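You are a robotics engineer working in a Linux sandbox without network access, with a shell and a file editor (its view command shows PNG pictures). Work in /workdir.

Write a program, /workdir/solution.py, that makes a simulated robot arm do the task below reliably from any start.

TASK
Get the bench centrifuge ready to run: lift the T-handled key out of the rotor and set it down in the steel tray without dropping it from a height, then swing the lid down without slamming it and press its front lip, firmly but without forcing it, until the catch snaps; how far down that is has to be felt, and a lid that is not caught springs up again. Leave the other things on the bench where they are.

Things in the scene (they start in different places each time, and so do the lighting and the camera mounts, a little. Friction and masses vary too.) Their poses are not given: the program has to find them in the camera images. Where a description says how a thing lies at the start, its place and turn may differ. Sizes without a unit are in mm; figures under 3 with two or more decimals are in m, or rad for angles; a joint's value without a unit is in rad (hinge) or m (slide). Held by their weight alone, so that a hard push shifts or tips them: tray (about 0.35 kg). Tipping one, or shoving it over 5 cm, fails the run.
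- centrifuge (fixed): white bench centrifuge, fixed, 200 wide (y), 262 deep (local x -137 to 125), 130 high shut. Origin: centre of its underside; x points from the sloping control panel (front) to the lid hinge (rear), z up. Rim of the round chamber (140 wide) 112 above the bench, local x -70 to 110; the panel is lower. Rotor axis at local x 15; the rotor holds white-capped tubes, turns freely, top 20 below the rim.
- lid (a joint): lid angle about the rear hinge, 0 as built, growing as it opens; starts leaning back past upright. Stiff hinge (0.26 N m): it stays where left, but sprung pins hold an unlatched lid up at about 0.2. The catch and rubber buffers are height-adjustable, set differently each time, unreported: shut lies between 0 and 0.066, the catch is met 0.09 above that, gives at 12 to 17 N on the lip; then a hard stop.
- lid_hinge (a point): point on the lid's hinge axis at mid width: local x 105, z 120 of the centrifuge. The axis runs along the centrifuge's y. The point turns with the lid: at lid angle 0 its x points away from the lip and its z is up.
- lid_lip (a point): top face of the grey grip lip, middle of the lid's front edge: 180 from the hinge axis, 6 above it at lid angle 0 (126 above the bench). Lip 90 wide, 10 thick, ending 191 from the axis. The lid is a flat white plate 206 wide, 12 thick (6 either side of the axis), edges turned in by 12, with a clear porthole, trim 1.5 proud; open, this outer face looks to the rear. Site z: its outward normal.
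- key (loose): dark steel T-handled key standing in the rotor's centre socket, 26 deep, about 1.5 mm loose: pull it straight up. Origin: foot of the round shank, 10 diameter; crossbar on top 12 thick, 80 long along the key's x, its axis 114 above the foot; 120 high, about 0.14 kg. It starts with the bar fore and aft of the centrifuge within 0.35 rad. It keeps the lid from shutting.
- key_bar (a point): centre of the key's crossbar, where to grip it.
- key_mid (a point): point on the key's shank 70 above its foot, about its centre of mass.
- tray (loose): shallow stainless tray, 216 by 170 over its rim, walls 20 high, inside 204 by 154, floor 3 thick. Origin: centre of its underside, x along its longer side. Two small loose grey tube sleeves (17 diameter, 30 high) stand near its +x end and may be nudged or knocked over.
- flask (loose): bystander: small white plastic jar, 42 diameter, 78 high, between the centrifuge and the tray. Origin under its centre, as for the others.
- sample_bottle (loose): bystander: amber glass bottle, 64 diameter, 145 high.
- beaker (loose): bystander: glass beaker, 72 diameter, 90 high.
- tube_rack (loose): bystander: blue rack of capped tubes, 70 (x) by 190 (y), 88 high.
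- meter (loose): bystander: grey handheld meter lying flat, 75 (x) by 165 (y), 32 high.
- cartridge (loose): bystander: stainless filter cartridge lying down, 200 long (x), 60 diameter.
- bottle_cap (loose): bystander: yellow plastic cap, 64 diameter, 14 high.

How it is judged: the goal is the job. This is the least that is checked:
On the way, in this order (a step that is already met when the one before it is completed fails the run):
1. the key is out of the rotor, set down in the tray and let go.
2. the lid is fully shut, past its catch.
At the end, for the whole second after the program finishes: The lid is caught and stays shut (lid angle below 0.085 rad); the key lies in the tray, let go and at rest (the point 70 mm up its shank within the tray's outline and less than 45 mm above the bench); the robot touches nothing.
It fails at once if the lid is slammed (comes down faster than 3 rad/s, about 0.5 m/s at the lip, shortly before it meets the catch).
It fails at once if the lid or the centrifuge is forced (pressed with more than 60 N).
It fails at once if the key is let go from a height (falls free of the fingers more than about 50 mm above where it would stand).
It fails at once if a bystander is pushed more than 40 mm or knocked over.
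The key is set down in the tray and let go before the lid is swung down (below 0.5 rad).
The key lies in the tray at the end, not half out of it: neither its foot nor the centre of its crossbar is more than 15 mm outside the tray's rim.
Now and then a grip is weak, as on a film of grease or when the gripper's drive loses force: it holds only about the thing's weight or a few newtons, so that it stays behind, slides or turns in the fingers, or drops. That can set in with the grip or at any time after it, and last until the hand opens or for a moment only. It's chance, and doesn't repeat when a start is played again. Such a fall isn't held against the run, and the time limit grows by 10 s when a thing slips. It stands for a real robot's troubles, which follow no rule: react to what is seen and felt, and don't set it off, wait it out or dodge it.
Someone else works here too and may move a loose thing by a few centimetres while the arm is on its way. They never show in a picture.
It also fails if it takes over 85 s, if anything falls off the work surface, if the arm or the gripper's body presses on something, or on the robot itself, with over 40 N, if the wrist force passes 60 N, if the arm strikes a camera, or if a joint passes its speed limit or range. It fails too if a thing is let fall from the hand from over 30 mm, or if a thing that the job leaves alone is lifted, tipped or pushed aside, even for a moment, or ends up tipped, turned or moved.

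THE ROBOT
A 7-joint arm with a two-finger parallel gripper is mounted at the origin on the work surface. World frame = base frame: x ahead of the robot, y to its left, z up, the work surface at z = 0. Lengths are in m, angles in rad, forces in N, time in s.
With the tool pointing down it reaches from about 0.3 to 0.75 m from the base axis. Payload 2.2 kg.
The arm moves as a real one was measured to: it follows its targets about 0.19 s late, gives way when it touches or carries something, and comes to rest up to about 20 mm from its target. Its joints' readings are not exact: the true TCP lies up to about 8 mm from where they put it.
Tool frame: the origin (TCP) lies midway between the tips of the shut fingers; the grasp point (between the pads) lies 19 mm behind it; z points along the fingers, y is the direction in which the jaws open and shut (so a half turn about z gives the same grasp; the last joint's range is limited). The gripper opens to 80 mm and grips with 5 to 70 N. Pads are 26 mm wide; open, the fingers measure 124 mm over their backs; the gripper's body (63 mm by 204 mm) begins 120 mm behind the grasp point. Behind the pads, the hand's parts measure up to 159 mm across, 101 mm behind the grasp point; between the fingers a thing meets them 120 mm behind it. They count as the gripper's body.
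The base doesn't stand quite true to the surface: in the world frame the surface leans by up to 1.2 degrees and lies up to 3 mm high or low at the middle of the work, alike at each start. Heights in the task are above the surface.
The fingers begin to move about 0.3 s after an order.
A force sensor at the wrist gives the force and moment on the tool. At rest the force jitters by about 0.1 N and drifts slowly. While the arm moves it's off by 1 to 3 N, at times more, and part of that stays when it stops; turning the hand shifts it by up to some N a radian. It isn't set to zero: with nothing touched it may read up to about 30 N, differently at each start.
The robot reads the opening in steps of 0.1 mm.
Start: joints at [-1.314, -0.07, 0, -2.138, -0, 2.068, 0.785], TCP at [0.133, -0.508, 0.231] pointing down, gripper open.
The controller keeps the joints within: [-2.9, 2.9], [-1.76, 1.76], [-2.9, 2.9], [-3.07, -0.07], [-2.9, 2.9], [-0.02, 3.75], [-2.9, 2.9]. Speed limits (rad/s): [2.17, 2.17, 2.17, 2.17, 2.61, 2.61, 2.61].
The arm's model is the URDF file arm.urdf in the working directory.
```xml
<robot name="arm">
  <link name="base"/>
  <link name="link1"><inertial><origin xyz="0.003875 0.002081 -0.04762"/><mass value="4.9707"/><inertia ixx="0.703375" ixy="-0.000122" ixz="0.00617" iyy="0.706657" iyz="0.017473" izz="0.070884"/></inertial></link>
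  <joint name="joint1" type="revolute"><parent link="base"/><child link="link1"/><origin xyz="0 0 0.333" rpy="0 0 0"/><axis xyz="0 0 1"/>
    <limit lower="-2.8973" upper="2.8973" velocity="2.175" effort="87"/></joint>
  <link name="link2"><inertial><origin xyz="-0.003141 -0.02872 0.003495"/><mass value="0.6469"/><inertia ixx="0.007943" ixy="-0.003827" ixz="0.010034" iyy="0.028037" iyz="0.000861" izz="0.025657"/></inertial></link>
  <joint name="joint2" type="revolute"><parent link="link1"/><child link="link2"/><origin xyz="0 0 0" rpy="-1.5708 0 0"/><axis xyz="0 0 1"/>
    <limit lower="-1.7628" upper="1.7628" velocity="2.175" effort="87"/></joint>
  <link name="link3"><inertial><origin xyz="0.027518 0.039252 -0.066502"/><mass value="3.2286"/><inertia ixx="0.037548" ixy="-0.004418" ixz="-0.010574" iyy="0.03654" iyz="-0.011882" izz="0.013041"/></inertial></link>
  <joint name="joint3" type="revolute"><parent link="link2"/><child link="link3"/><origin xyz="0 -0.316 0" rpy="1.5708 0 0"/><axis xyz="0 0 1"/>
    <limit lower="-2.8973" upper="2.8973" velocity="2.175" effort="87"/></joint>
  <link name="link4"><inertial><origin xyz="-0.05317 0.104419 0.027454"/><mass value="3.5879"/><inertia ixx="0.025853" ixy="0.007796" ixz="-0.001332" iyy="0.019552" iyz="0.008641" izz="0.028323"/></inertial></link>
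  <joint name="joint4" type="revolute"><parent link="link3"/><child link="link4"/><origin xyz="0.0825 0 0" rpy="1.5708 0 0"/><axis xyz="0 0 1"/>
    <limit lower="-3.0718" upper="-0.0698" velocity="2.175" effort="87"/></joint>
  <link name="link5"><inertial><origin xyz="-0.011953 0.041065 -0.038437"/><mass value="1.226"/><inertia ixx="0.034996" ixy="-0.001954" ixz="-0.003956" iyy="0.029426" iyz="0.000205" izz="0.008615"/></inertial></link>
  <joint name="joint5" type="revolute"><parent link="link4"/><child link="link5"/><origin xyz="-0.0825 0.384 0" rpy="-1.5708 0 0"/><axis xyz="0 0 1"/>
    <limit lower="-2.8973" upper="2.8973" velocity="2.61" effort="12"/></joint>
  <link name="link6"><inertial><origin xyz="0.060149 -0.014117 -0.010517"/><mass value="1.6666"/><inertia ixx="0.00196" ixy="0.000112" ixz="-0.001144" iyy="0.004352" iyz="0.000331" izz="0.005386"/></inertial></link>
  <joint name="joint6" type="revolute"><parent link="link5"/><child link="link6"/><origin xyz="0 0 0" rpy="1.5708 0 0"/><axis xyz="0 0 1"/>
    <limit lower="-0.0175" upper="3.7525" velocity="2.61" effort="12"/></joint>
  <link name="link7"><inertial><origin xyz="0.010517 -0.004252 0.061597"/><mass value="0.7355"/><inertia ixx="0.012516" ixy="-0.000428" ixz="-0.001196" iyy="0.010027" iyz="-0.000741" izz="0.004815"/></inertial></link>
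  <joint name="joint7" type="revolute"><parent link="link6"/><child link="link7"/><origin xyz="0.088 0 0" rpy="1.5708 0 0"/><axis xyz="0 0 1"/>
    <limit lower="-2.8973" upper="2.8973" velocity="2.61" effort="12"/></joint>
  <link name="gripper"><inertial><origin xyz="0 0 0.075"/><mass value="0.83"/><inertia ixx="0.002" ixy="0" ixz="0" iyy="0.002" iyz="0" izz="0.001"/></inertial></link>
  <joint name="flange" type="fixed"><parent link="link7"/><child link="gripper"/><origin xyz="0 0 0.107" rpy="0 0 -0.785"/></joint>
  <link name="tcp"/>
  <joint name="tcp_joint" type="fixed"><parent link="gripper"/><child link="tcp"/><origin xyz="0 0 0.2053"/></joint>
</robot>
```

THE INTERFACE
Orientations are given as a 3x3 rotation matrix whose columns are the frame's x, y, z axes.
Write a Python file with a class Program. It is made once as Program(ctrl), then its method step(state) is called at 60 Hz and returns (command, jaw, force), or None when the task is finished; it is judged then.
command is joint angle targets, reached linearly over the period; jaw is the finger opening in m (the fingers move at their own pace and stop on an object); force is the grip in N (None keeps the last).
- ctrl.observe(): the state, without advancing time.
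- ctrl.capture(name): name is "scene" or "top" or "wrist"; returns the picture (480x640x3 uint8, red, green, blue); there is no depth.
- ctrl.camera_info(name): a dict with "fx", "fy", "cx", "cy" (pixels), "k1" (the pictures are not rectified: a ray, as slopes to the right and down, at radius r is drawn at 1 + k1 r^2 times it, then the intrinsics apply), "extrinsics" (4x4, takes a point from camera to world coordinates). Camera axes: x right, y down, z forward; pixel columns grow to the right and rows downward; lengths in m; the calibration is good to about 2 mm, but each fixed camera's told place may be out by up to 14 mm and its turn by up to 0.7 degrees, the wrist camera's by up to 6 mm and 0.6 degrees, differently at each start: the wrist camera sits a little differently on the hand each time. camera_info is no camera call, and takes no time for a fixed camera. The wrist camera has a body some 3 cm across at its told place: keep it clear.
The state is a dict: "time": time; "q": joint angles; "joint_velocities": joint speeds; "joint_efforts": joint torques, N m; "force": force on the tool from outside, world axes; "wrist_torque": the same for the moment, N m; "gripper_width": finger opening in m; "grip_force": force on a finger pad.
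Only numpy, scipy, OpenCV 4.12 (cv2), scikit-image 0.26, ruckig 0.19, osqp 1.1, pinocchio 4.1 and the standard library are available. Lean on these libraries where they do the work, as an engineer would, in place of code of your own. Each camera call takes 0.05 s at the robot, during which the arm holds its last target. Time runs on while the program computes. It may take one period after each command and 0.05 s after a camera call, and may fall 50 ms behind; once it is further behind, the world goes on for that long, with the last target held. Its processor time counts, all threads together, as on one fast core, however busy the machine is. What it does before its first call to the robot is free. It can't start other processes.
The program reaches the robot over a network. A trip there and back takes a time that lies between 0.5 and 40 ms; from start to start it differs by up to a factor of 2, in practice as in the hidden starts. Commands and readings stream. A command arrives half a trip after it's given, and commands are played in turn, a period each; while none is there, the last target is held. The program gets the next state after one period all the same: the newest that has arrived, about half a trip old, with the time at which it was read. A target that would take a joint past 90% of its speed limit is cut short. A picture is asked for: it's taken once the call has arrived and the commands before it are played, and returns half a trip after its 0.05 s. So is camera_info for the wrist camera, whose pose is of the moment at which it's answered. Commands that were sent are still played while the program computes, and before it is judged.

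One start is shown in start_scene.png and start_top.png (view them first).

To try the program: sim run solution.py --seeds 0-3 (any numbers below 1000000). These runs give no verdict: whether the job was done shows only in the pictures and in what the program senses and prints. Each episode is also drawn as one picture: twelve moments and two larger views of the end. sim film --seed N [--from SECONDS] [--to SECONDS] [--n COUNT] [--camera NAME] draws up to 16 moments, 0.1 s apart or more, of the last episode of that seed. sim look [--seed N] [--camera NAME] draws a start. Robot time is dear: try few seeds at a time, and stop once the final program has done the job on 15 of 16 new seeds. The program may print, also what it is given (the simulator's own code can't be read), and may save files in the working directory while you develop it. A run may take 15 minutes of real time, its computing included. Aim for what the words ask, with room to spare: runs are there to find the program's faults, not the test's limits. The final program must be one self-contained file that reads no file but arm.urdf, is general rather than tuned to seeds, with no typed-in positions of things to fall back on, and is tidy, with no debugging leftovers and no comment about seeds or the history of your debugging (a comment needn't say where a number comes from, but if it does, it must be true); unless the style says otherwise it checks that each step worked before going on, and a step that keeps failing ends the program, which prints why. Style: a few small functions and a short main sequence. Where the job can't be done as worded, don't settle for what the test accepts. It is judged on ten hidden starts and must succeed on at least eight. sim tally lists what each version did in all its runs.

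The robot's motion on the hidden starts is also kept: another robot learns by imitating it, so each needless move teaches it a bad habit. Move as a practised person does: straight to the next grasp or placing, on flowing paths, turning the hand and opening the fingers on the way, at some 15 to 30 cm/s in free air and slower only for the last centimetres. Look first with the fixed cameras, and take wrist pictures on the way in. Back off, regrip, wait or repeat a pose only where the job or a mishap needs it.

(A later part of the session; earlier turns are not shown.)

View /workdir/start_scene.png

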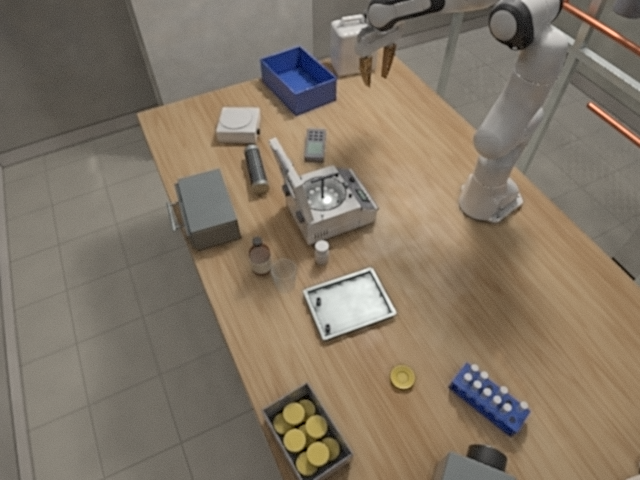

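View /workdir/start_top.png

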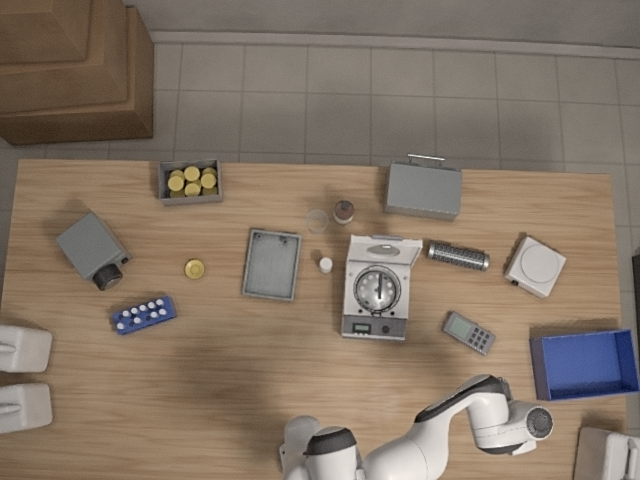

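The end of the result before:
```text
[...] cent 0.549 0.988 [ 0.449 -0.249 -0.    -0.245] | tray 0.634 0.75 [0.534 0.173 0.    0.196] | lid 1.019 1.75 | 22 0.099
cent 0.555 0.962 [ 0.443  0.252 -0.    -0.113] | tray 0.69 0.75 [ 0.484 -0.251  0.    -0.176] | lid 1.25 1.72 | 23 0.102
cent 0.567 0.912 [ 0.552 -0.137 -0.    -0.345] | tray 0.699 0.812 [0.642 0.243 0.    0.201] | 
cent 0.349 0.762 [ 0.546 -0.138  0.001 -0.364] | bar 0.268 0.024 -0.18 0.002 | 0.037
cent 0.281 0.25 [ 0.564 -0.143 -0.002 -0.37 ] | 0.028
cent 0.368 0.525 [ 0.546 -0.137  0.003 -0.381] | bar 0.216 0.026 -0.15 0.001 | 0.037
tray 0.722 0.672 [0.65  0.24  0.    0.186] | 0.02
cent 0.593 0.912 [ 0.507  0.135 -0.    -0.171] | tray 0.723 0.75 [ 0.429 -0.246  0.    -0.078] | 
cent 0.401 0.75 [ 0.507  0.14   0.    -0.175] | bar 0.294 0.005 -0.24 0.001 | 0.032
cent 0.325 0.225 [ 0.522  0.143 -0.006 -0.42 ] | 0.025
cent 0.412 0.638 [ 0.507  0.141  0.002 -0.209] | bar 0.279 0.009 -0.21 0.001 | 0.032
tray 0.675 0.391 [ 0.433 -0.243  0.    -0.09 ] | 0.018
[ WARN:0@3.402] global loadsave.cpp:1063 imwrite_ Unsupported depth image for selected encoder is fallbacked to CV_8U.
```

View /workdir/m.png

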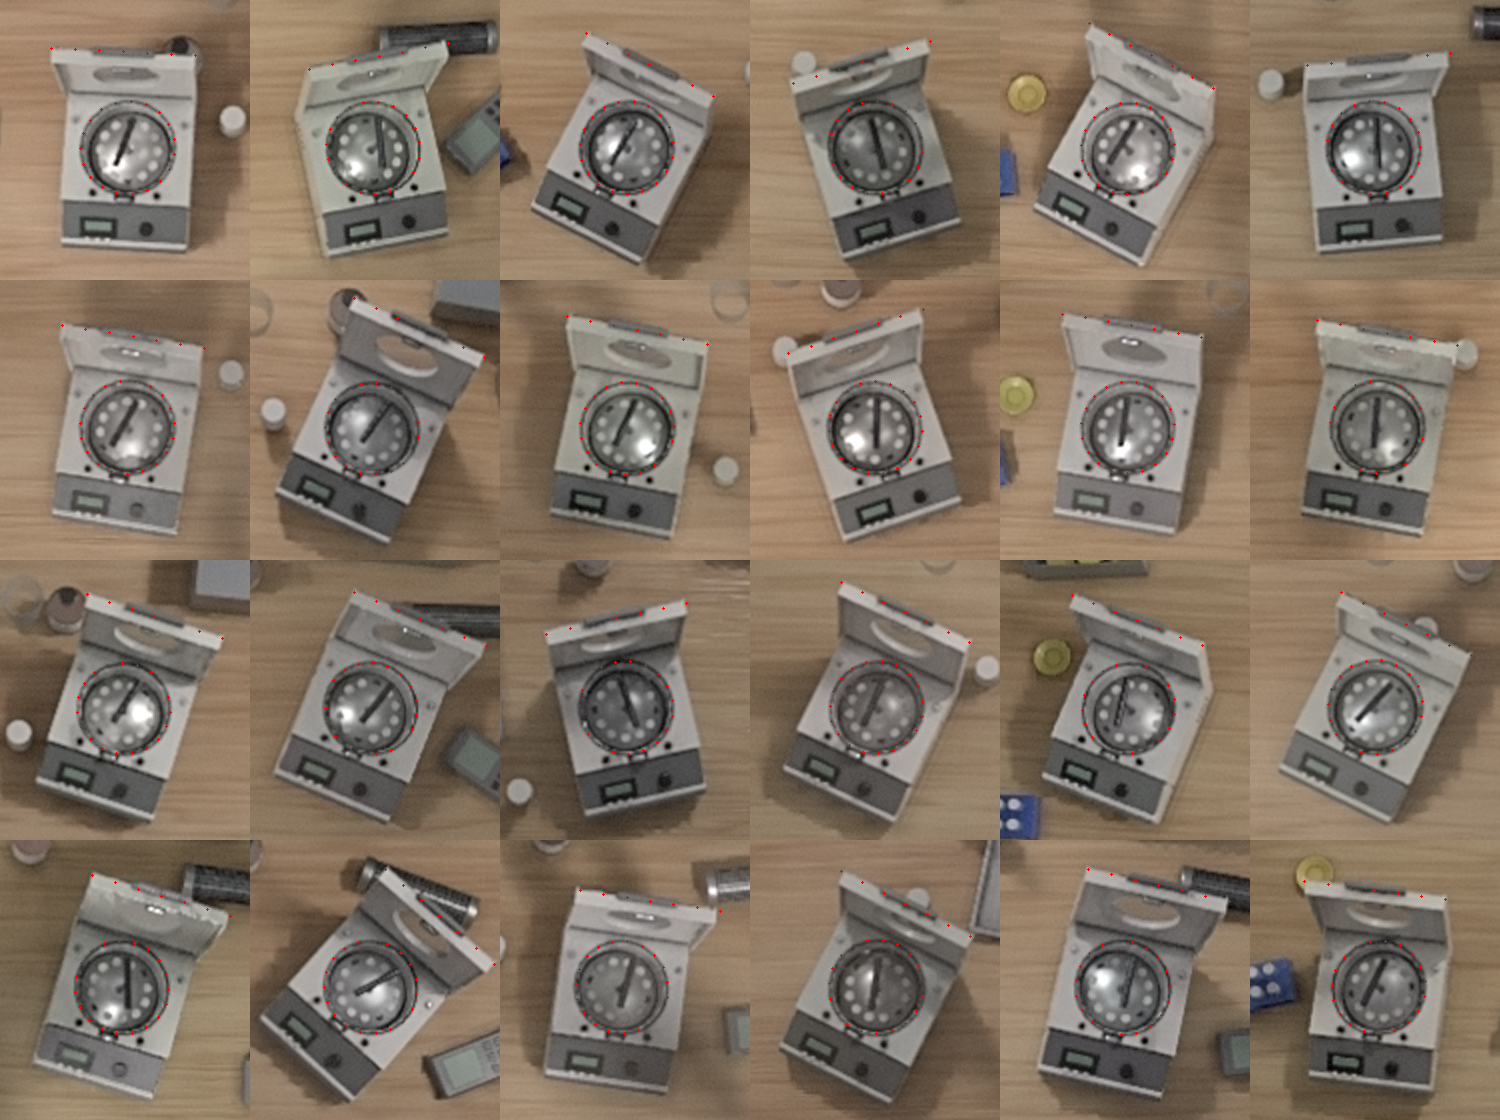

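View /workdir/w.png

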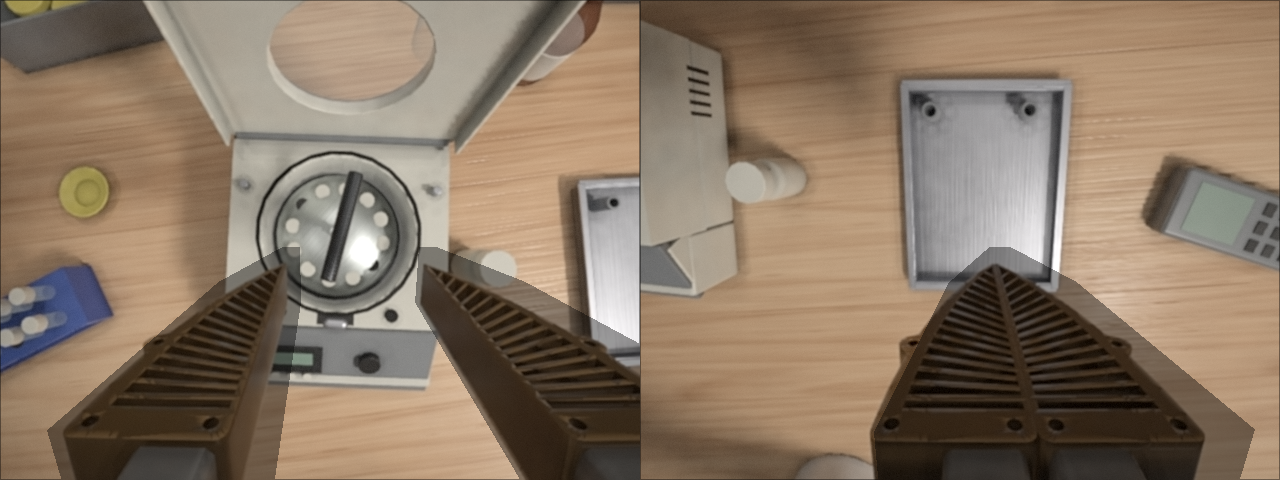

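```bash
cd /workdir; python3 - <<'E'
s=open('p1.py').read()
s=s.replace("light = np.select([radius < 0.05, radius < 0.076, x < DECK_FRONT], [0.7, 0.4, 0.4], 1.0)",
"light = np.select([radius < 0.05, radius < 0.062, radius < 0.07, radius < 0.078,\n                       x < DECK_FRONT], [0.75, 0.5, 0.75, 0.35, 0.4], 1.0)")
s=s.replace("""(-1, 0, 0))))
    pose, share""","""(-1, 0, 0))))
        if s * to_local(pose, view.info["extrinsics"][:3, 3])[1] < DECK_HALF:
            edges.append((view.grey, FALLING, *straight_edge(
                (-0.06, s * DECK_HALF, DECK_Z), (0.08, s * DECK_HALF, DECK_Z), (0, s, 0))))
    pose, share""")
s=s.replace("np.sum(abs(fit.fun[:-4]) < 1.5) / sum(len(edge[2]) for edge in edges)","np.sum(abs(fit.fun[:-4]) < 2) / max(len(local), 40)")
open('p1.py','w').write(s)
E
OMP_NUM_THREADS=1 python3 t1.py 2>&1| cut -c1-150
cat > p2.py <<'E'


# --------------------------------------------------------------------- arm

class Arm:
    """Smooth Cartesian motion, with feedback on the joint readings against sag and friction."""

    def __init__(self, ctrl):
        self.ctrl = ctrl
        self.model = pin.buildModelFromUrdf("arm.urdf")
        self.data = self.model.createData()
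        self.tcp = self.model.getFrameId("tcp")
        self.planner = ruckig.Ruckig(6, PERIOD)
        self.plan, self.next = ruckig.InputParameter(6), ruckig.OutputParameter(6)
        self.plan.max_acceleration = [0.8] * 3 + [3.0] * 3
        self.plan.max_jerk = [6.0] * 3 + [20.0] * 3
        self.plan.synchronization = ruckig.Synchronization.Phase
        self.state = ctrl.observe()
        self.joints = np.array(self.state["q"])
        self.lagged = np.tile(self.joints, (2, 1))
        self.integral, self.trim = np.zeros(7), np.zeros(7)
        self.yielding = False
        self.jaw, self.grip = 0.08, 20.0
        self.raw_force = self.zero_force = np.array(self.state["force"])
        self.plan.current_position = self.pose

    def frame(self, joints):
        pin.framesForwardKinematics(self.model, self.data, joints)
        return self.data.oMf[self.tcp].copy()

    @property
    def tool(self):
        return self.frame(self.state["q"])

    @property
    def pose(self):
        tool = self.tool
        return np.r_[tool.translation, Rotation.from_matrix(tool.rotation @ DOWN).as_euler("ZXY")]

    @property
    def target(self):
        return np.array(self.plan.current_position)

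    @property
    def force(self):
        return self.raw_force - self.zero_force

    @property
    def width(self):
        return self.state["gripper_width"]

    def tare(self):
        self.zero_force = self.raw_force

    def sense(self, state):
        """Trim the joints towards where an arm with the usual lag and no friction would be."""
        for _ in range(round((state["time"] - self.state["time"]) / PERIOD)):
            self.lagged[0] += (self.joints - self.lagged[0]) * PERIOD / 0.07
            self.lagged[1] += (self.lagged[0] - self.lagged[1]) * PERIOD / 0.15
        self.state = state
        self.raw_force = self.raw_force + 0.4 * (state["force"] - self.raw_force)
        if not self.yielding:
            error = self.lagged[1] - state["q"]
            self.integral = np.clip(self.integral + 4 * PERIOD * error, -0.05, 0.05)
            self.trim += 0.4 * (self.integral + 1.2 * error - self.trim)

    def command(self):
        low, high = self.model.lowerPositionLimit + 0.03, self.model.upperPositionLimit - 0.03
        return np.clip(self.joints + self.trim, low, high), self.jaw, self.grip

    def solve(self, pose, joints):
        """Inverse kinematics from nearby joints, with the elbow kept in the vertical plane."""
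        rotation = hand_matrix(pose[3:])
        for _ in range(3):
            tool = self.frame(joints)
            jacobian = np.vstack([pin.computeFrameJacobian(
                self.model, self.data, joints, self.tcp, pin.LOCAL_WORLD_ALIGNED), np.eye(7)[2]])
            error = np.r_[pose[:3] - tool.translation, pin.log3(rotation @ tool.rotation.T),
                          -joints[2]]
            joints = joints + np.linalg.solve(jacobian.T @ jacobian + 1e-3 * np.eye(7),
                                              jacobian.T @ error)
        return joints

    def advance(self, goal, speed):
        """Move the target one period towards `goal`; true once it has arrived."""
        gap = abs(goal - self.target)[:3] + 1e-6
        self.plan.target_position = goal
        self.plan.max_velocity = [speed * gap.max() / np.linalg.norm(gap)] * 3 + [1.2] * 3
        result = self.planner.update(self.plan, self.next)
        self.next.pass_to_input(self.plan)
        self.joints = self.solve(self.target, self.joints)
        return result == ruckig.Result.Finished

    def move(self, goal, speed=0.28, blend=0.0, until=lambda: False):
        """Go to `goal`, handing over to the next move `blend` short of it; true if cut short."""
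        while np.linalg.norm((goal - self.target)[:3]) >= blend:
            if until():
                return True
            arrived = self.advance(goal, speed)
            yield
            if arrived:
                break
        return False

    def follow(self, path, speed, lead, until=lambda: False):
        for goal in path:
            if (yield from self.move(goal, speed, lead, until)):
                return True
        return False

    def wait(self, seconds, until=lambda: False):
        """Brake and stay put; true if `until` came about in time."""
        velocity = np.array(self.plan.current_velocity)
        speed = np.linalg.norm(velocity[:3])
        rest = self.target + velocity * (0.08 + speed / 1.6)
        for _ in range(round(seconds / PERIOD)):
            if until():
                return True
            self.advance(rest, speed + 0.01)
            yield
        return False

    def look(self, camera="wrist"):
        info = self.ctrl.camera_info(camera)
        view = View(self.ctrl.capture(camera), info)
        if camera == "wrist":
            view.hide_fingers(self.tool, self.width)
        return view
E
cat > p3.py <<'E'


# --------------------------------------------------------------------- job

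PICK_PITCH = -0.35
FIRM_GRIP, LIGHT_GRIP = 40.0, 7.0


class Program:
    def __init__(self, ctrl):
        self.arm = Arm(ctrl)
        self.steps = self.job()

    def step(self, state):
        self.arm.sense(state)
        try:
            next(self.steps)
        except StopIteration:
            return None
        except Failure as reason:
            print("Stopped:", reason)
            return None
        return self.arm.command()

    def job(self):
        self.survey()
        yield from self.pull_key()
        yield from self.lay_key()
        yield from self.swing_lid()
        yield from self.press_lid()

    def survey(self):
        view = self.arm.look("top")
        self.centrifuge, self.tray = find_centrifuge(view), find_tray(view)
        self.lid = open_lid_angle(view, self.centrifuge)

    def pull_key(self):
        arm = self.arm
        above = np.r_[to_world(self.centrifuge, (-0.025, 0, 0.25)), self.centrifuge[3], 0, PICK_PITCH]
        yield from arm.move(raised(above, 0.04), blend=0.07)
        yield from arm.move(above, 0.15, blend=0.012)
        view = arm.look()
        self.centrifuge = find_centrifuge(view, self.centrifuge)
        yaw = find_bar(view, self.centrifuge)
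        bar = to_world(self.centrifuge, BAR_IN_SOCKET)
        grasp = hand_pose(bar, (yaw, 0, PICK_PITCH))
        arm.jaw = 0.04
        yield from arm.move(raised(grasp, 0.035), 0.18, blend=0.025)
        yield from arm.move(grasp, 0.12)
        arm.jaw, arm.grip = 0.0, FIRM_GRIP
        arm.tare()
        yield from arm.wait(1.2, lambda: arm.state["grip_force"] > 0.7 * FIRM_GRIP)
        DBG('grasp', arm.pose - grasp, arm.width, arm.force)
        yield from arm.move(raised(grasp, 0.11), 0.08, blend=0.085)
        yield from arm.move(raised(grasp, 0.11), 0.2, blend=0.035)

    def lay_key(self):
        arm = self.arm
        side = np.sign(to_local(self.tray, self.centrifuge[:3])[1])

        def laying(tilt):
            reach = np.linalg.norm(to_world(self.tray, (0.035, 0, 0))[:2])
            pitch = np.clip((0.75 - reach) / 0.31, -0.1, 0.2)
            roll = 0.25 * side
            rise = SHANK * np.cos(tilt)
            bar = (-0.075 + SHANK * np.sin(tilt), 0.03 * side - rise * np.sin(roll),
                   TRAY_FLOOR + 0.003 + rise * np.cos(roll))
            return hand_pose(to_world(self.tray, bar), (self.tray[3], roll, pitch))

        tilt = laying(0)[5] - PICK_PITCH
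        yield from arm.move(raised(laying(tilt), 0.16), blend=0.06)
        yield from arm.move(laying(tilt), 0.2, blend=0.13)
        self.tray = find_tray(arm.look(), self.tray)
        yield from arm.move(raised(laying(tilt), 0.01), 0.2, blend=0.015)
        arm.tare()
        arm.grip = LIGHT_GRIP
        yield from arm.move(laying(tilt), 0.06, blend=0.003)
        DBG('arc')
        yield from arm.follow([laying(t) for t in np.linspace(tilt, 1.25, 16)], 0.08, 0.012)
        yield from arm.move(laying(1.25), 0.06)
        DBG('open')
        arm.jaw = 0.07
        yield from arm.wait(1.5, lambda: arm.width > 0.05)
        yield from arm.move(raised(arm.target, 0.2), 0.2, blend=0.12)
        arm.look()

    def on_lid(self, angle, out=LID_FACE):
        radius = np.interp(angle, (0.4, 1.5), (LIP_RADIUS + 0.002, 0.165))
        pitch = np.interp(angle, (0.4, 1.7), (0.0, -0.15))
        place = to_world(self.centrifuge, lid_point(angle, radius, 0, out))
        return hand_pose(place, (self.centrifuge[3], 0, pitch), TIP_CORNER)

    def swing_lid(self):
        arm = self.arm
        arm.jaw, arm.grip = 0.0, FIRM_GRIP
        side = np.sign(to_local(self.centrifuge, arm.target[:3])[1])
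        behind = self.on_lid(self.lid, 0.035)
        across = np.r_[yaw_matrix(self.centrifuge[3])[:, 1], 0, 0, 0] * side
        yield from arm.move(behind + 0.17 * across, blend=0.06)
        yield from arm.move(behind, blend=0.04)
        arm.tare()
        DBG('swing')
        yield from arm.follow([self.on_lid(a) for a in np.linspace(self.lid, 0.25, 40)], 0.18, 0.03)

    def press_lid(self):
        arm = self.arm
        DBG('press')
        yield from arm.move(self.on_lid(0.15), 0.08, 0.01)
        arm.yielding = True
        yield from arm.move(raised(self.on_lid(0.1), -0.08), 0.04, until=lambda: arm.force[2] > 25)
        yield from arm.wait(0.3)
        DBG('up')
        yield from arm.move(raised(self.on_lid(0.1), 0.1), 0.15)
        yield from arm.wait(0.3)
        arm.look()
E
cat > dev.py <<'E'

import pickle as _pk
_ev=[];_now=[0]
def DBG(*a):
    print('%.2f'%_now[0],*[np.round(x,3) if not isinstance(x,str) and x is not None else x for x in a])
class _C:
    def __init__(s,c): s.c=c; s.pics=[]
    def observe(s): return s.c.observe()
    def camera_info(s,n): s.i=s.c.camera_info(n); return s.i
    def capture(s,n):
        im=s.c.capture(n); s.pics.append((n,im,s.i,s.st)); return im
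_P=Program
class Program(_P):
    def __init__(s,c): s._c=_C(c); s._log=[]; super().__init__(s._c)
    def step(s,st):
        _now[0]=st['time']; s._c.st=st
        try: r=super().step(st)
        except Exception:
            import traceback; print(traceback.format_exc()); r=None
        if r is None:
            k=int(abs(st['force'][0])*1e6); _pk.dump((s._log,s._c.pics),open(f'd/e{k}.pkl','wb')); print('LOG',k)
        else: s._log.append((st,r[0],s.arm.target,s.arm.force,r[1],r[2]))
        return r
E
cat > go.sh <<'E'
cat p1.py p2.py p3.py $2 dev.py > run.py; sim run run.py --seeds $1 > o.txt; grep -v 'LOG\|drawn' o.txt; grep drawn o.txt | tail -1
python3 - <<'F'
import re,os
for b in re.split(r'(?m)^(?=seed \d+:)',open('o.txt').read()):
    m=re.search(r'seed (\d+):.*?LOG (\d+)',b,re.S)
    if m: os.rename(f'd/e{m[2]}.pkl',f'd/r{m[1]}.pkl')
F
E
cat > sh.py <<'E'
from u import *; import sys
log,pics=pickle.load(open(f'd/r{sys.argv[1]}.pkl','rb')); a,b,n=map(float,sys.argv[2:5])
for st,q,t,f,j,g in log[::int(n)]:
    if a<=st['time']<=b: print('%.2f'%st['time'],(t[:3]*1e3).round(0),(fk(st['q'])[:3,3]*1e3).round(1),f.round(1),'w%.1f g%.1f'%(st['gripper_width']*1e3,st['grip_force']))
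ims=[p[1][...,::-1] for p in pics]; ims+=[ims[0]*0]*(-len(ims)%3)
cv2.imwrite('m.png',np.vstack([np.hstack(ims[i:i+3]) for i in range(0,len(ims),3)]))
E
bash go.sh 0; python3 sh.py 0 2.5 30 6
```

```text
[ WARN:0@2.781] global loadsave.cpp:1063 imwrite_ Unsupported depth image for selected encoder is fallbacked to CV_8U.
cent 0.536 1.0 [ 0.485  0.147 -0.    -0.068] | tray 0.727 1.0 [ 0.624 -0.19   0.     0.122] | lid 0.794 1.67 | 0 0.093
cent 0.49 1.0 [ 0.448 -0.296 -0.     0.153] | tray 0.725 1.0 [ 0.592  0.343  0.    -0.055] | lid 0.661 1.66 | 1 0.089
cent 0.56 1.0 [ 0.452  0.218 -0.    -0.451] | tray 0.757 1.0 [ 0.517 -0.255  0.    -0.271] | lid 1.028 1.66 | 2 0.088
cent 0.557 1.0 [ 0.426 -0.106 -0.     0.325] | tray 0.731 1.0 [ 0.561  0.23   0.    -0.202] | lid 1.035 1.66 | 3 0.085
cent 0.492 1.0 [ 0.483  0.275 -0.    -0.424] | tray 0.69 1.0 [ 0.483 -0.114  0.    -0.203] | lid 0.946 1.71 | 4 0.086
cent 0.534 1.0 [ 0.438 -0.148 -0.     0.066] | tray 0.76 1.0 [ 0.574  0.207  0.    -0.284] | lid 1.012 1.64 | 5 0.088
cent 0.518 1.0 [ 0.422  0.128 -0.    -0.146] | tray 0.707 1.0 [ 0.518 -0.192  0.    -0.095] | lid 0.815 1.68 | 6 0.089
cent 0.526 1.0 [ 0.553 -0.136  0.    -0.345] | tray 0.699 1.0 [0.642 0.243 0.    0.204] | lid 1.306 1.75 | 7 0.09
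cent 0.553 1.0 [ 0.507  0.135 -0.    -0.173] | tray 0.724 1.0 [ 0.429 -0.246  0.    -0.078] | lid 0.94 1.71 | 8 0.09
cent 0.542 1.0 [ 0.468 -0.104 -0.     0.281] | tray 0.77 1.0 [0.578 0.213 0.    0.242] | lid 0.945 1.73 | 9 0.086
cent 0.509 1.0 [ 0.499  0.196 -0.    -0.147] | tray 0.755 1.0 [ 0.534 -0.225  0.     0.202] | lid 0.85 1.75 | 10 0.086
cent 0.57 1.0 [ 0.408  0.086  0.    -0.185] | tray 0.71 1.0 [ 0.477 -0.264  0.    -0.218] | lid 0.968 1.71 | 11 0.084
cent 0.512 1.0 [ 0.577 -0.095  0.    -0.322] | tray 0.743 1.0 [ 0.609  0.239  0.    -0.24 ] | lid 1.167 1.64 | 12 0.085
cent 0.52 1.0 [ 0.507 -0.286 -0.    -0.416] | tray 0.667 1.0 [ 0.528  0.345  0.    -0.302] | lid 0.826 1.68 | 13 0.085
cent 0.515 1.0 [ 0.457 -0.078 -0.     0.249] | tray 0.697 1.0 [0.518 0.223 0.    0.138] | lid 1.192 1.66 | 14 0.09
cent 0.551 1.0 [ 0.454  0.172 -0.    -0.423] | tray 0.694 1.0 [ 0.414 -0.165  0.    -0.086] | lid 1.157 1.76 | 15 0.088
cent 0.414 1.0 [ 0.53   0.297 -0.    -0.311] | tray 0.659 1.0 [ 0.511 -0.192  0.    -0.182] | lid 1.054 1.63 | 16 0.091
cent 0.554 1.0 [ 0.451  0.092 -0.    -0.443] | tray 0.806 1.0 [ 0.37  -0.241  0.     0.065] | lid 0.89 1.66 | 17 0.088
cent 0.518 1.0 [ 0.461 -0.243 -0.    -0.276] | tray 0.716 1.0 [0.623 0.326 0.    0.042] | lid 0.8 1.69 | 18 0.091
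cent 0.479 1.0 [ 0.488 -0.281  0.    -0.733] | tray 0.786 1.0 [ 0.463  0.242  0.    -0.268] | lid 1.104 1.64 | 19 0.089
cent 0.536 1.0 [ 0.441 -0.241 -0.    -0.14 ] | tray 0.678 1.0 [0.469 0.278 0.    0.297] | lid 0.854 1.65 | 20 0.091
cent 0.544 1.0 [ 0.434  0.128 -0.    -0.49 ] | tray 0.664 1.0 [ 0.633 -0.138  0.    -0.233] | lid 0.992 1.67 | 21 0.088
cent 0.508 1.0 [ 0.449 -0.25  -0.    -0.242] | tray 0.634 1.0 [0.534 0.173 0.    0.196] | lid 1.018 1.75 | 22 0.091
cent 0.515 1.0 [ 0.443  0.252 -0.    -0.117] | tray 0.69 1.0 [ 0.484 -0.251  0.    -0.176] | lid 1.248 1.72 | 23 0.087
cent 0.525 1.0 [ 0.553 -0.136  0.    -0.345] | tray 0.699 1.0 [0.642 0.243 0.    0.201] | 
cent 0.342 1.0 [ 0.546 -0.138  0.004 -0.357] | bar 0.263 0.024 -0.18 0.002 | 0.03
cent 0.287 1.0 [ 0.547 -0.137  0.003 -0.348] | bar 0.24 0.023 -0.21 0.002 | 0.028
cent 0.363 1.0 [ 0.546 -0.137  0.005 -0.368] | bar 0.218 0.026 -0.15 0.001 | 0.029
tray 0.722 0.922 [0.65  0.24  0.    0.186] | 0.015
cent 0.552 1.0 [ 0.507  0.135 -0.    -0.172] | tray 0.723 1.0 [ 0.429 -0.246  0.    -0.078] | 
cent 0.389 1.0 [ 0.507  0.14   0.002 -0.176] | bar 0.291 0.004 -0.24 0.001 | 0.03
cent 0.327 0.986 [ 0.506  0.141  0.001 -0.17 ] | bar 0.291 0.018 -0.24 0.001 | 0.029
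cent 0.408 1.0 [ 0.507  0.141  0.002 -0.202] | bar 0.284 0.008 -0.21 0.001 | 0.029
tray 0.675 0.608 [ 0.433 -0.243  0.    -0.09 ] | 0.016
seed 0: ran (20.02 s, 0.06 s of it while the program computed)
  peaks (forces smoothed over 0.04 s; joint_speed as a share of its limit): {'wrist_N': 37.41, 'joint_speed': 0.64}
  printed:
    0.00 cent 0.537 1.0 [ 0.485  0.147 -0.    -0.069]
    0.00 tray 0.729 1.0 [ 0.624 -0.19   0.     0.123]
    0.00 lid 0.794 1.67
    3.14 cent 0.349 1.0 [ 0.477  0.14   0.002 -0.054]
    3.14 bar 0.3 0.019 -0.33 0.0
    5.02 grasp [ 0.001  0.001  0.001  0.    -0.001 -0.   ] 0.009 [-0.128  0.022  1.326]
    7.40 tray 0.673 0.596 [ 0.621 -0.204 -0.     0.129]
    8.45 arc
    9.77 open
    12.49 swing
    14.14 press
    16.94 up
1 run
seed 0 drawn, picture: /workdir/pics/film_29_0.png
2.51 [399.  41. 277.] [371.2  -7.  274. ] [-6.4 -1.3 -2.2] w80.0 g0.0
2.61 [410.  65. 279.] [383.6  15.8 275.8] [-6.3 -1.6 -1.3] w80.0 g0.0
2.71 [422.  88. 281.] [397.5  36.1 276. ] [-5.6 -1.4 -2.2] w80.0 g0.0
2.81 [433. 111. 283.] [411.8  58.  276.2] [-4.3 -2.  -3. ] w80.0 g0.0
2.91 [440. 128. 279.] [423.9  83.6 278. ] [-4.6 -3.5 -1.8] w80.0 g0.0
3.01 [446. 138. 270.] [432.5 109.3 280.5] [-6.  -3.1 -1. ] w80.0 g0.0
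3.11 [453. 143. 259.] [439.1 127.4 279.2] [-5.3  0.2 -0.1] w80.0 g0.0
3.27 [459. 146. 251.] [450.8 135.2 264.4] [-5.4 -2.4 -1.1] w80.0 g0.0
3.37 [464. 146. 243.] [456.1 136.9 253.6] [-5.6 -4.2 -2.4] w80.0 g0.0
3.47 [470. 144. 236.] [461.1 140.8 247. ] [-6.2 -2.8 -1.9] w80.0 g0.0
3.57 [476. 142. 228.] [465.6 143.3 243.3] [-5.6 -3.1 -2.3] w76.7 g0.0
3.67 [481. 141. 221.] [468.7 143.  238.5] [-6.4 -2.9 -2.1] w67.6 g0.0
3.77 [487. 140. 213.] [471.5 139.9 230.2] [-6.1 -3.  -1.3] w57.7 g0.0
3.87 [489. 139. 202.] [476.2 137.2 220.2] [-5.  -2.5 -1.8] w47.7 g0.0
3.97 [492. 139. 191.] [483.3 137.7 210.4] [-5.5 -1.9 -2.6] w41.1 g0.0
4.07 [494. 138. 179.] [490.3 140.3 200.3] [-4.8 -1.6 -0.8] w40.1 g0.0
4.17 [496. 137. 169.] [494.5 141.7 188.9] [-4.5 -2.6 -2. ] w40.0 g0.0
4.27 [498. 137. 165.] [497.2 140.  178.3] [-4.4 -2.2 -1.6] w40.0 g0.0
4.37 [498. 136. 165.] [498.7 136.6 170. ] [-0.3  0.2 -0.2] w40.0 g0.0
4.47 [498. 136. 165.] [499.1 134.5 165.9] [-0.1  0.3 -0.3] w40.0 g0.0
4.57 [498. 136. 165.] [499.1 135.7 165.9] [0.4 0.3 0.5] w40.0 g0.0
4.67 [498. 136. 165.] [498.9 138.  166.1] [0.  0.2 0.6] w39.6 g0.0
4.77 [498. 136. 165.] [498.9 138.4 166.2] [-0.3  0.1  0.9] w32.3 g0.0
4.87 [498. 136. 165.] [498.9 138.2 166.1] [-0.1  0.2  0.8] w22.6 g0.0
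4.97 [498. 136. 165.] [498.6 137.6 165.6] [0.1 0.5 0.9] w12.7 g0.0
5.07 [498. 136. 165.] [498.7 137.3 165.5] [-0.2  0.2  1.3] w8.6 g40.0
5.17 [498. 136. 169.] [498.7 137.2 165.5] [-0.4  0.2  1.4] w8.6 g40.0
5.27 [498. 136. 177.] [498.7 137.2 165.5] [-0.2  0.3  1.5] w8.6 g40.0
5.37 [498. 136. 185.] [499.  137.  166.2] [-0.1  0.4 -0.6] w8.6 g40.0
5.47 [498. 136. 193.] [499.8 136.5 170. ] [-0.9  0.8 -1.4] w8.6 g40.0
5.57 [498. 136. 203.] [499.3 135.2 178.5] [-1.1  0.7 -0.8] w8.6 g40.0
5.67 [498. 136. 220.] [498.8 135.1 192.1] [-0.2  0.8 -0.4] w8.6 g40.0
5.77 [498. 136. 240.] [499.1 135.1 208.3] [ 0.7 -0.5  0.2] w8.6 g40.0
5.87 [499. 135. 258.] [499.2 135.1 224.8] [ 0.5 -0.7 -0.4] w8.6 g40.0
5.97 [505. 129. 270.] [498.6 135.3 241.1] [1.2 0.2 0.8] w8.6 g40.0
6.07 [512. 114. 274.] [498.9 136.  256.6] [-0.5  1.7  0.5] w8.6 g40.0
6.17 [519.  92. 272.] [502.  132.2 268.7] [-1.9  2.6  1.3] w8.6 g40.0
6.27 [527.  65. 270.] [509.  112.9 274.6] [-2.5  1.8  1.7] w8.6 g40.0
6.37 [534.  39. 267.] [516.9  79.2 273. ] [-2.  -0.5  1.9] w8.6 g40.0
6.47 [541.  12. 265.] [523.   46.3 266.7] [-1.9 -2.1  0.1] w8.6 g40.0
6.57 [549. -14. 262.] [529.3  26.6 261.4] [-3.2 -3.3 -0.4] w8.6 g40.0
6.67 [556. -41. 260.] [537.9  14.7 260.7] [-0.6 -0.3  0.2] w8.6 g40.0
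6.77 [563. -67. 257.] [547.   -3.8 262.2] [-0.9  1.   1.6] w8.6 g40.0
6.87 [571. -93. 255.] [552.6 -35.9 260.5] [-0.2  0.5  4. ] w8.6 g40.0
6.97 [ 578. -119.  252.] [555.7 -73.8 254.4] [-2.1 -1.5  3.5] w8.6 g40.0
7.07 [ 585. -144.  250.] [ 560.3 -103.8  247. ] [-2.6 -4.1  3. ] w8.6 g40.0
7.17 [ 589. -164.  244.] [ 568.6 -120.2  241.6] [-2.1 -2.1  3.9] w8.6 g40.0
7.27 [ 591. -177.  231.] [ 579.3 -128.   238.3] [-2.4 -0.4  1.8] w8.6 g40.0
7.37 [ 592. -182.  212.] [ 590.2 -141.5  233.9] [ 0.2 -0.   4. ] w8.6 g40.0
7.52 [ 593. -182.  192.] [ 590.9 -175.2  213.7] [-1.3 -2.   3.3] w8.6 g40.0
7.62 [ 595. -183.  172.] [ 584.5 -187.7  197.8] [-2.6 -4.4  1.7] w8.6 g40.0
7.72 [ 596. -186.  153.] [ 585.7 -184.9  184.4] [-4.  -3.8  2.1] w8.6 g40.0
7.82 [ 597. -188.  133.] [ 596.  -173.1  171.6] [-2.  -1.   3.2] w8.6 g40.0
7.92 [ 598. -190.  114.] [ 603.5 -166.2  155.4] [-1.   1.9  5.1] w8.6 g40.0
8.02 [ 599. -192.  100.] [ 601.2 -173.6  134.2] [-0.3 -1.1 -0.8] w9.9 g7.0
8.12 [ 599. -193.   93.] [ 593.4 -191.   110.7] [-0.6 -2.3 -1.1] w9.9 g7.0
8.22 [ 599. -194.   92.] [ 587.5 -205.4   92.2] [-2.4 -4.7 -2.8] w9.9 g7.0
8.32 [ 600. -194.   90.] [ 590.2 -205.7   86.8] [-1.9 -6.5 -3.4] w9.9 g7.0
8.42 [ 600. -195.   85.] [ 602.5 -192.9   93.2] [-1.3 -4.9 -0.8] w9.9 g7.0
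8.52 [ 601. -195.   82.] [ 612.9 -180.    98.9] [ 0.5 -1.6  0.4] w9.9 g7.0
8.62 [ 606. -194.   78.] [ 611.3 -178.8   96.2] [ 1.2 -1.  -0.4] w9.9 g7.0
8.72 [ 611. -192.   74.] [ 602.  -192.7   85.4] [ 0.8 -3.7  0.6] w9.9 g7.0
8.82 [ 617. -191.   69.] [ 595.1 -206.3   74. ] [-0.1 -4.5  0.1] w10.6 g7.4
8.92 [ 622. -189.   63.] [ 600.8 -207.1   68.9] [-2.6 -6.1 -0.3] w10.6 g7.1
9.02 [ 627. -187.   58.] [ 616.2 -192.5   68.9] [-1.6 -5.8  0.8] w10.2 g7.0
9.12 [ 631. -185.   52.] [ 629.4 -174.8   68.9] [-0.6 -3.4  1.5] w10.2 g7.0
9.22 [ 635. -183.   45.] [ 633.6 -168.3   63.8] [ 1.2 -1.1  1.7] w10.3 g7.2
9.32 [ 639. -180.   39.] [ 630.4 -179.5   53.1] [ 1.1 -1.5  1.3] w11.3 g7.5
9.42 [ 641. -178.   32.] [ 625.9 -194.5   41.1] [-0.8 -4.1  1.5] w11.6 g7.3
9.52 [ 644. -177.   27.] [ 626.9 -198.1   32.3] [-2.5 -6.3  3.5] w11.1 g7.3
9.62 [ 645. -175.   24.] [ 636.2 -186.2   32.5] [ 0.3 -6.2  2.7] w10.5 g6.9
9.72 [ 647. -174.   23.] [ 644.9 -167.4   32.4] [ 0.1 -3.7  0.6] w10.5 g6.9
9.82 [ 647. -174.   23.] [ 649.  -156.4   30.9] [-0.5 -1.3  7.7] w10.6 g6.9
9.92 [ 647. -174.   23.] [ 648.2 -163.4   30.6] [0.2 0.8 7.5] w11.2 g7.0
10.02 [ 647. -174.   23.] [ 644.9 -178.6   29.9] [-0.3  0.   7.8] w12.1 g7.0
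10.12 [ 647. -174.   23.] [ 641.9 -189.3   28.1] [ 0.7 -3.8  6.1] w15.0 g2.3
10.22 [ 647. -174.   23.] [ 641.5 -187.    20.8] [-1.6 -5.1  0.8] w23.6 g0.2
10.32 [ 647. -174.   23.] [ 644.6 -172.5   12.1] [-1.  -4.9 -0.5] w33.5 g0.3
10.42 [ 647. -174.   23.] [ 649.  -159.8   10.9] [-1.6 -2.3  1.5] w43.4 g1.2
10.52 [ 647. -174.   23.] [ 654.  -160.8   16.9] [ 0.7 -1.1  0.1] w53.4 g0.0
10.62 [ 647. -174.   26.] [ 653.8 -175.3   23. ] [ 0.7 -3.3  0.8] w63.4 g0.0
10.72 [ 647. -174.   37.] [ 648.9 -189.4   25.3] [ 0.3 -5.5  2.3] w69.2 g0.0
10.82 [ 647. -174.   54.] [ 644.4 -190.5   25.5] [-1.9 -7.  -0. ] w69.9 g0.0
10.92 [ 647. -174.   74.] [ 646.2 -176.4   30.1] [-0.2 -5.5 -2. ] w70.0 g0.0
11.02 [ 647. -174.   94.] [ 651.  -161.3   46.5] [ 0.6 -2.9 -2.1] w70.0 g0.0
11.18 [ 646. -174.  115.] [ 651.3 -164.4   93.9] [-0.7 -0.8 -0.9] w70.0 g0.0
11.28 [ 645. -171.  136.] [ 646.2 -179.   119.6] [-1.1 -3.2  2.9] w70.0 g0.0
11.38 [ 644. -160.  156.] [ 641.4 -188.8  129.3] [-2.  -5.8  2. ] w70.0 g0.0
11.47 [ 643. -143.  177.] [ 643.2 -182.6  129.3] [-1.  -6.9 -2. ] w68.9 g0.0
11.57 [ 642. -124.  197.] [ 654.3 -160.2  134.7] [-0.3 -6.  -3.6] w60.7 g0.0
11.68 [ 640. -105.  217.] [ 668.  -130.3  161.7] [ 1.  -4.7 -1.7] w51.0 g0.0
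11.78 [639. -86. 237.] [ 672.4 -104.9  206.4] [ 1.9 -2.6 -0.6] w41.0 g0.0
11.88 [638. -67. 257.] [662.3 -96.3 252.6] [-0.5 -2.6  2.5] w31.0 g0.0
11.97 [639. -43. 272.] [637.9 -95.  269.9] [-0.  -4.5  4.1] w21.0 g0.0
12.07 [639. -16. 280.] [623.7 -82.7 256.8] [-3.1 -5.6 -1.4] w11.0 g0.0
12.18 [640.  12. 282.] [632.  -47.8 245.2] [-0.4 -5.6 -5.9] w2.1 g0.0
12.28 [641.  40. 282.] [644.6   1.2 253.8] [ 0.5  0.2 -5.1] w0.5 g0.0
12.38 [641.  68. 283.] [652.   38.8 277.3] [ 1.8  2.9 -3.4] w0.5 g0.0
12.47 [642.  94. 283.] [647.2  50.9 296.9] [-1.   1.7  0.3] w0.5 g0.0
12.57 [641. 114. 284.] [640.   51.6 299.8] [ 0.5 -3.6  0.3] w0.5 g0.0
12.68 [635. 126. 285.] [634.2  66.5 286.3] [-0.1 -7.6 -1.7] w0.5 g0.0
12.78 [623. 130. 286.] [634.4 103.2 271.4] [ 1.2 -5.4 -3.7] w0.5 g0.0
12.88 [608. 131. 287.] [632.2 141.5 266.9] [ 0.9 -0.2 -5.3] w0.5 g1.2
12.97 [592. 132. 287.] [629.9 152.2 277.6] [ 3.  1. -4.] w0.5 g0.3
13.07 [575. 133. 287.] [623.3 131.3 294. ] [ 5.6 -0.6 -1.8] w0.5 g1.1
13.18 [558. 134. 286.] [604.9 104.7 301.9] [ 5.4 -5.8  0.5] w0.5 g1.2
13.28 [541. 135. 284.] [577.6 104.4 296.1] [ 3.2 -7.4 -1. ] w0.5 g1.2
13.38 [524. 136. 280.] [548.9 128.2 282.9] [ 3.2 -5.6 -2.8] w0.5 g0.9
13.47 [508. 137. 274.] [529.3 152.6 273.6] [ 0.6 -0.5 -1.9] w0.5 g0.7
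13.57 [493. 138. 267.] [521.5 153.8 272.5] [ 1.5  0.8 -3.4] w0.5 g0.7
13.68 [479. 138. 257.] [516.4 134.8 275.2] [ 3.2 -1.8 -1.5] w0.5 g0.8
13.78 [467. 139. 246.] [503.1 118.6 272.7] [ 3.7 -6.   0.4] w0.5 g0.8
13.88 [454. 140. 233.] [481.2 121.9 260.7] [ 1.6 -7.1 -0.6] w0.5 g0.7
13.97 [444. 141. 219.] [459.5 139.1 242.8] [-0.8 -5.   0.8] w0.5 g0.6
14.07 [436. 141. 205.] [445.1 153.2 226. ] [-0.2 -0.7 -0.8] w0.5 g0.5
14.18 [429. 142. 190.] [440.  150.7 214.2] [-0.  -0.1 -1.5] w0.5 g0.4
14.28 [425. 142. 178.] [439.8 137.9 205.2] [ 1.7 -3.4 -1.4] w0.5 g0.5
14.38 [423. 142. 173.] [436.8 129.2 193.9] [ 2.6 -5.6 -0.4] w0.5 g0.5
14.47 [421. 142. 171.] [428.5 132.4 181.2] [ 2.2 -5.2 -1.9] w0.5 g0.4
14.57 [418. 143. 166.] [418.7 142.5 172.4] [ 1.1 -4.  -2.2] w0.5 g0.3
14.68 [416. 143. 159.] [414.7 149.4 170. ] [ 0.2 -2.6 -2.2] w0.5 g0.3
14.78 [416. 143. 156.] [416.6 148.2 169.9] [ 1.  -3.  -1.1] w0.5 g0.1
14.88 [416. 143. 155.] [418.1 144.7 168.1] [ 0.9 -3.6 -1.5] w0.5 g0.4
14.97 [416. 143. 152.] [418.3 142.8 165.8] [ 0.9 -3.4 -1.3] w0.5 g0.4
15.07 [416. 143. 148.] [418.  142.6 163.9] [ 0.6 -3.  -0.7] w0.5 g0.7
15.18 [416. 143. 144.] [417.8 142.7 162.2] [-0.1 -2.9  1.2] w0.5 g1.4
15.28 [415. 143. 140.] [417.6 142.7 160.2] [-0.  -3.1  1.5] w0.5 g1.6
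15.38 [415. 143. 136.] [417.2 142.7 157.3] [-0.2 -3.3  1.7] w0.5 g1.7
15.47 [415. 143. 132.] [416.8 142.7 153.8] [-0.3 -2.9  2.3] w0.5 g1.9
15.57 [415. 143. 128.] [416.5 142.6 150. ] [-0.8 -3.5  2.5] w0.5 g2.1
15.68 [415. 143. 124.] [416.5 142.8 148.7] [-2.2 -3.6  8.3] w0.5 g4.9
15.78 [415. 143. 120.] [416.5 142.8 148.5] [-2.6 -3.6  9.4] w0.5 g5.3
15.88 [414. 143. 116.] [416.2 142.8 146.9] [-2.8 -3.2  8.6] w0.5 g4.8
15.97 [414. 143. 112.] [415.6 142.7 143. ] [-2.5 -2.2  6.5] w0.5 g3.7
16.07 [414. 143. 108.] [415.2 142.6 136.9] [-1.  -2.8  4.1] w0.5 g2.2
16.18 [414. 143. 104.] [415.8 142.8 133.1] [-7.8 -4.6 19.3] w0.5 g9.7
16.27 [414. 143. 100.] [415.7 142.8 133.3] [-5.3 -4.4 14.5] w0.5 g8.0
16.38 [414. 143.  96.] [415.8 142.8 133.1] [-6.1 -4.7 16.8] w0.5 g9.7
16.48 [414. 143.  92.] [415.8 142.8 133. ] [-7.5 -4.9 20.1] w0.5 g11.3
16.57 [413. 143.  88.] [415.9 142.8 132.8] [-8.8 -5.2 23.4] w0.5 g12.9
16.68 [413. 143.  84.] [415.9 142.9 132.6] [-10.1  -5.4  26.8] w0.5 g14.6
16.77 [413. 143.  81.] [416.  142.9 132.4] [-11.6  -5.8  30.1] w0.5 g16.2
16.88 [413. 143.  81.] [416.  142.9 132.3] [-12.4  -6.2  32.4] w0.5 g17.2
16.98 [413. 143.  82.] [416.  142.9 132.3] [-12.6  -6.4  32.6] w0.5 g17.1
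17.07 [413. 143.  85.] [416.  142.9 132.3] [-12.6  -6.3  32.6] w0.5 g17.1
17.18 [413. 143.  95.] [416.  142.9 132.4] [-12.3  -6.2  31.3] w0.5 g16.1
17.27 [413. 143. 110.] [416.1 142.9 132.8] [-10.9  -5.9  25.6] w0.5 g12.7
17.38 [413. 143. 125.] [416.  142.9 133.4] [-8.3 -5.2 16.8] w0.5 g8.2
17.48 [413. 143. 140.] [415.7 142.8 134. ] [-4.  -3.9  7.2] w0.5 g3.7
17.57 [413. 143. 155.] [416.1 142.9 135.5] [-0.1 -3.4 -1.7] w0.5 g0.0
17.68 [413. 143. 170.] [416.8 143.2 140.1] [ 0.5 -2.6 -3.3] w0.5 g0.0
17.77 [413. 143. 185.] [417.9 143.7 150.4] [ 0.4 -3.2 -3.4] w0.5 g0.0
17.88 [413. 143. 200.] [419.1 144.2 165. ] [ 1.8 -2.8 -2.8] w0.5 g0.0
17.98 [413. 143. 215.] [419.5 144.4 181.4] [ 0.7 -2.  -1.3] w0.5 g0.0
18.07 [413. 143. 230.] [419.3 144.5 197.7] [ 0.7 -2.7 -2. ] w0.5 g0.0
18.18 [413. 143. 242.] [418.7 144.3 213.5] [ 0.3 -3.9 -2.8] w0.5 g0.0
18.27 [413. 143. 246.] [418.1 144.2 228.3] [ 0.6 -4.2 -2.1] w0.5 g0.0
18.38 [413. 143. 247.] [417.9 144.2 240.2] [ 1.4 -3.3 -0.2] w0.5 g0.0
18.48 [413. 143. 247.] [417.8 144.1 246.7] [ 0.9 -3.4 -1.1] w0.5 g0.0
18.57 [413. 143. 247.] [417.4 144.  248.1] [ 0.9 -3.4 -1.2] w0.5 g0.0
```

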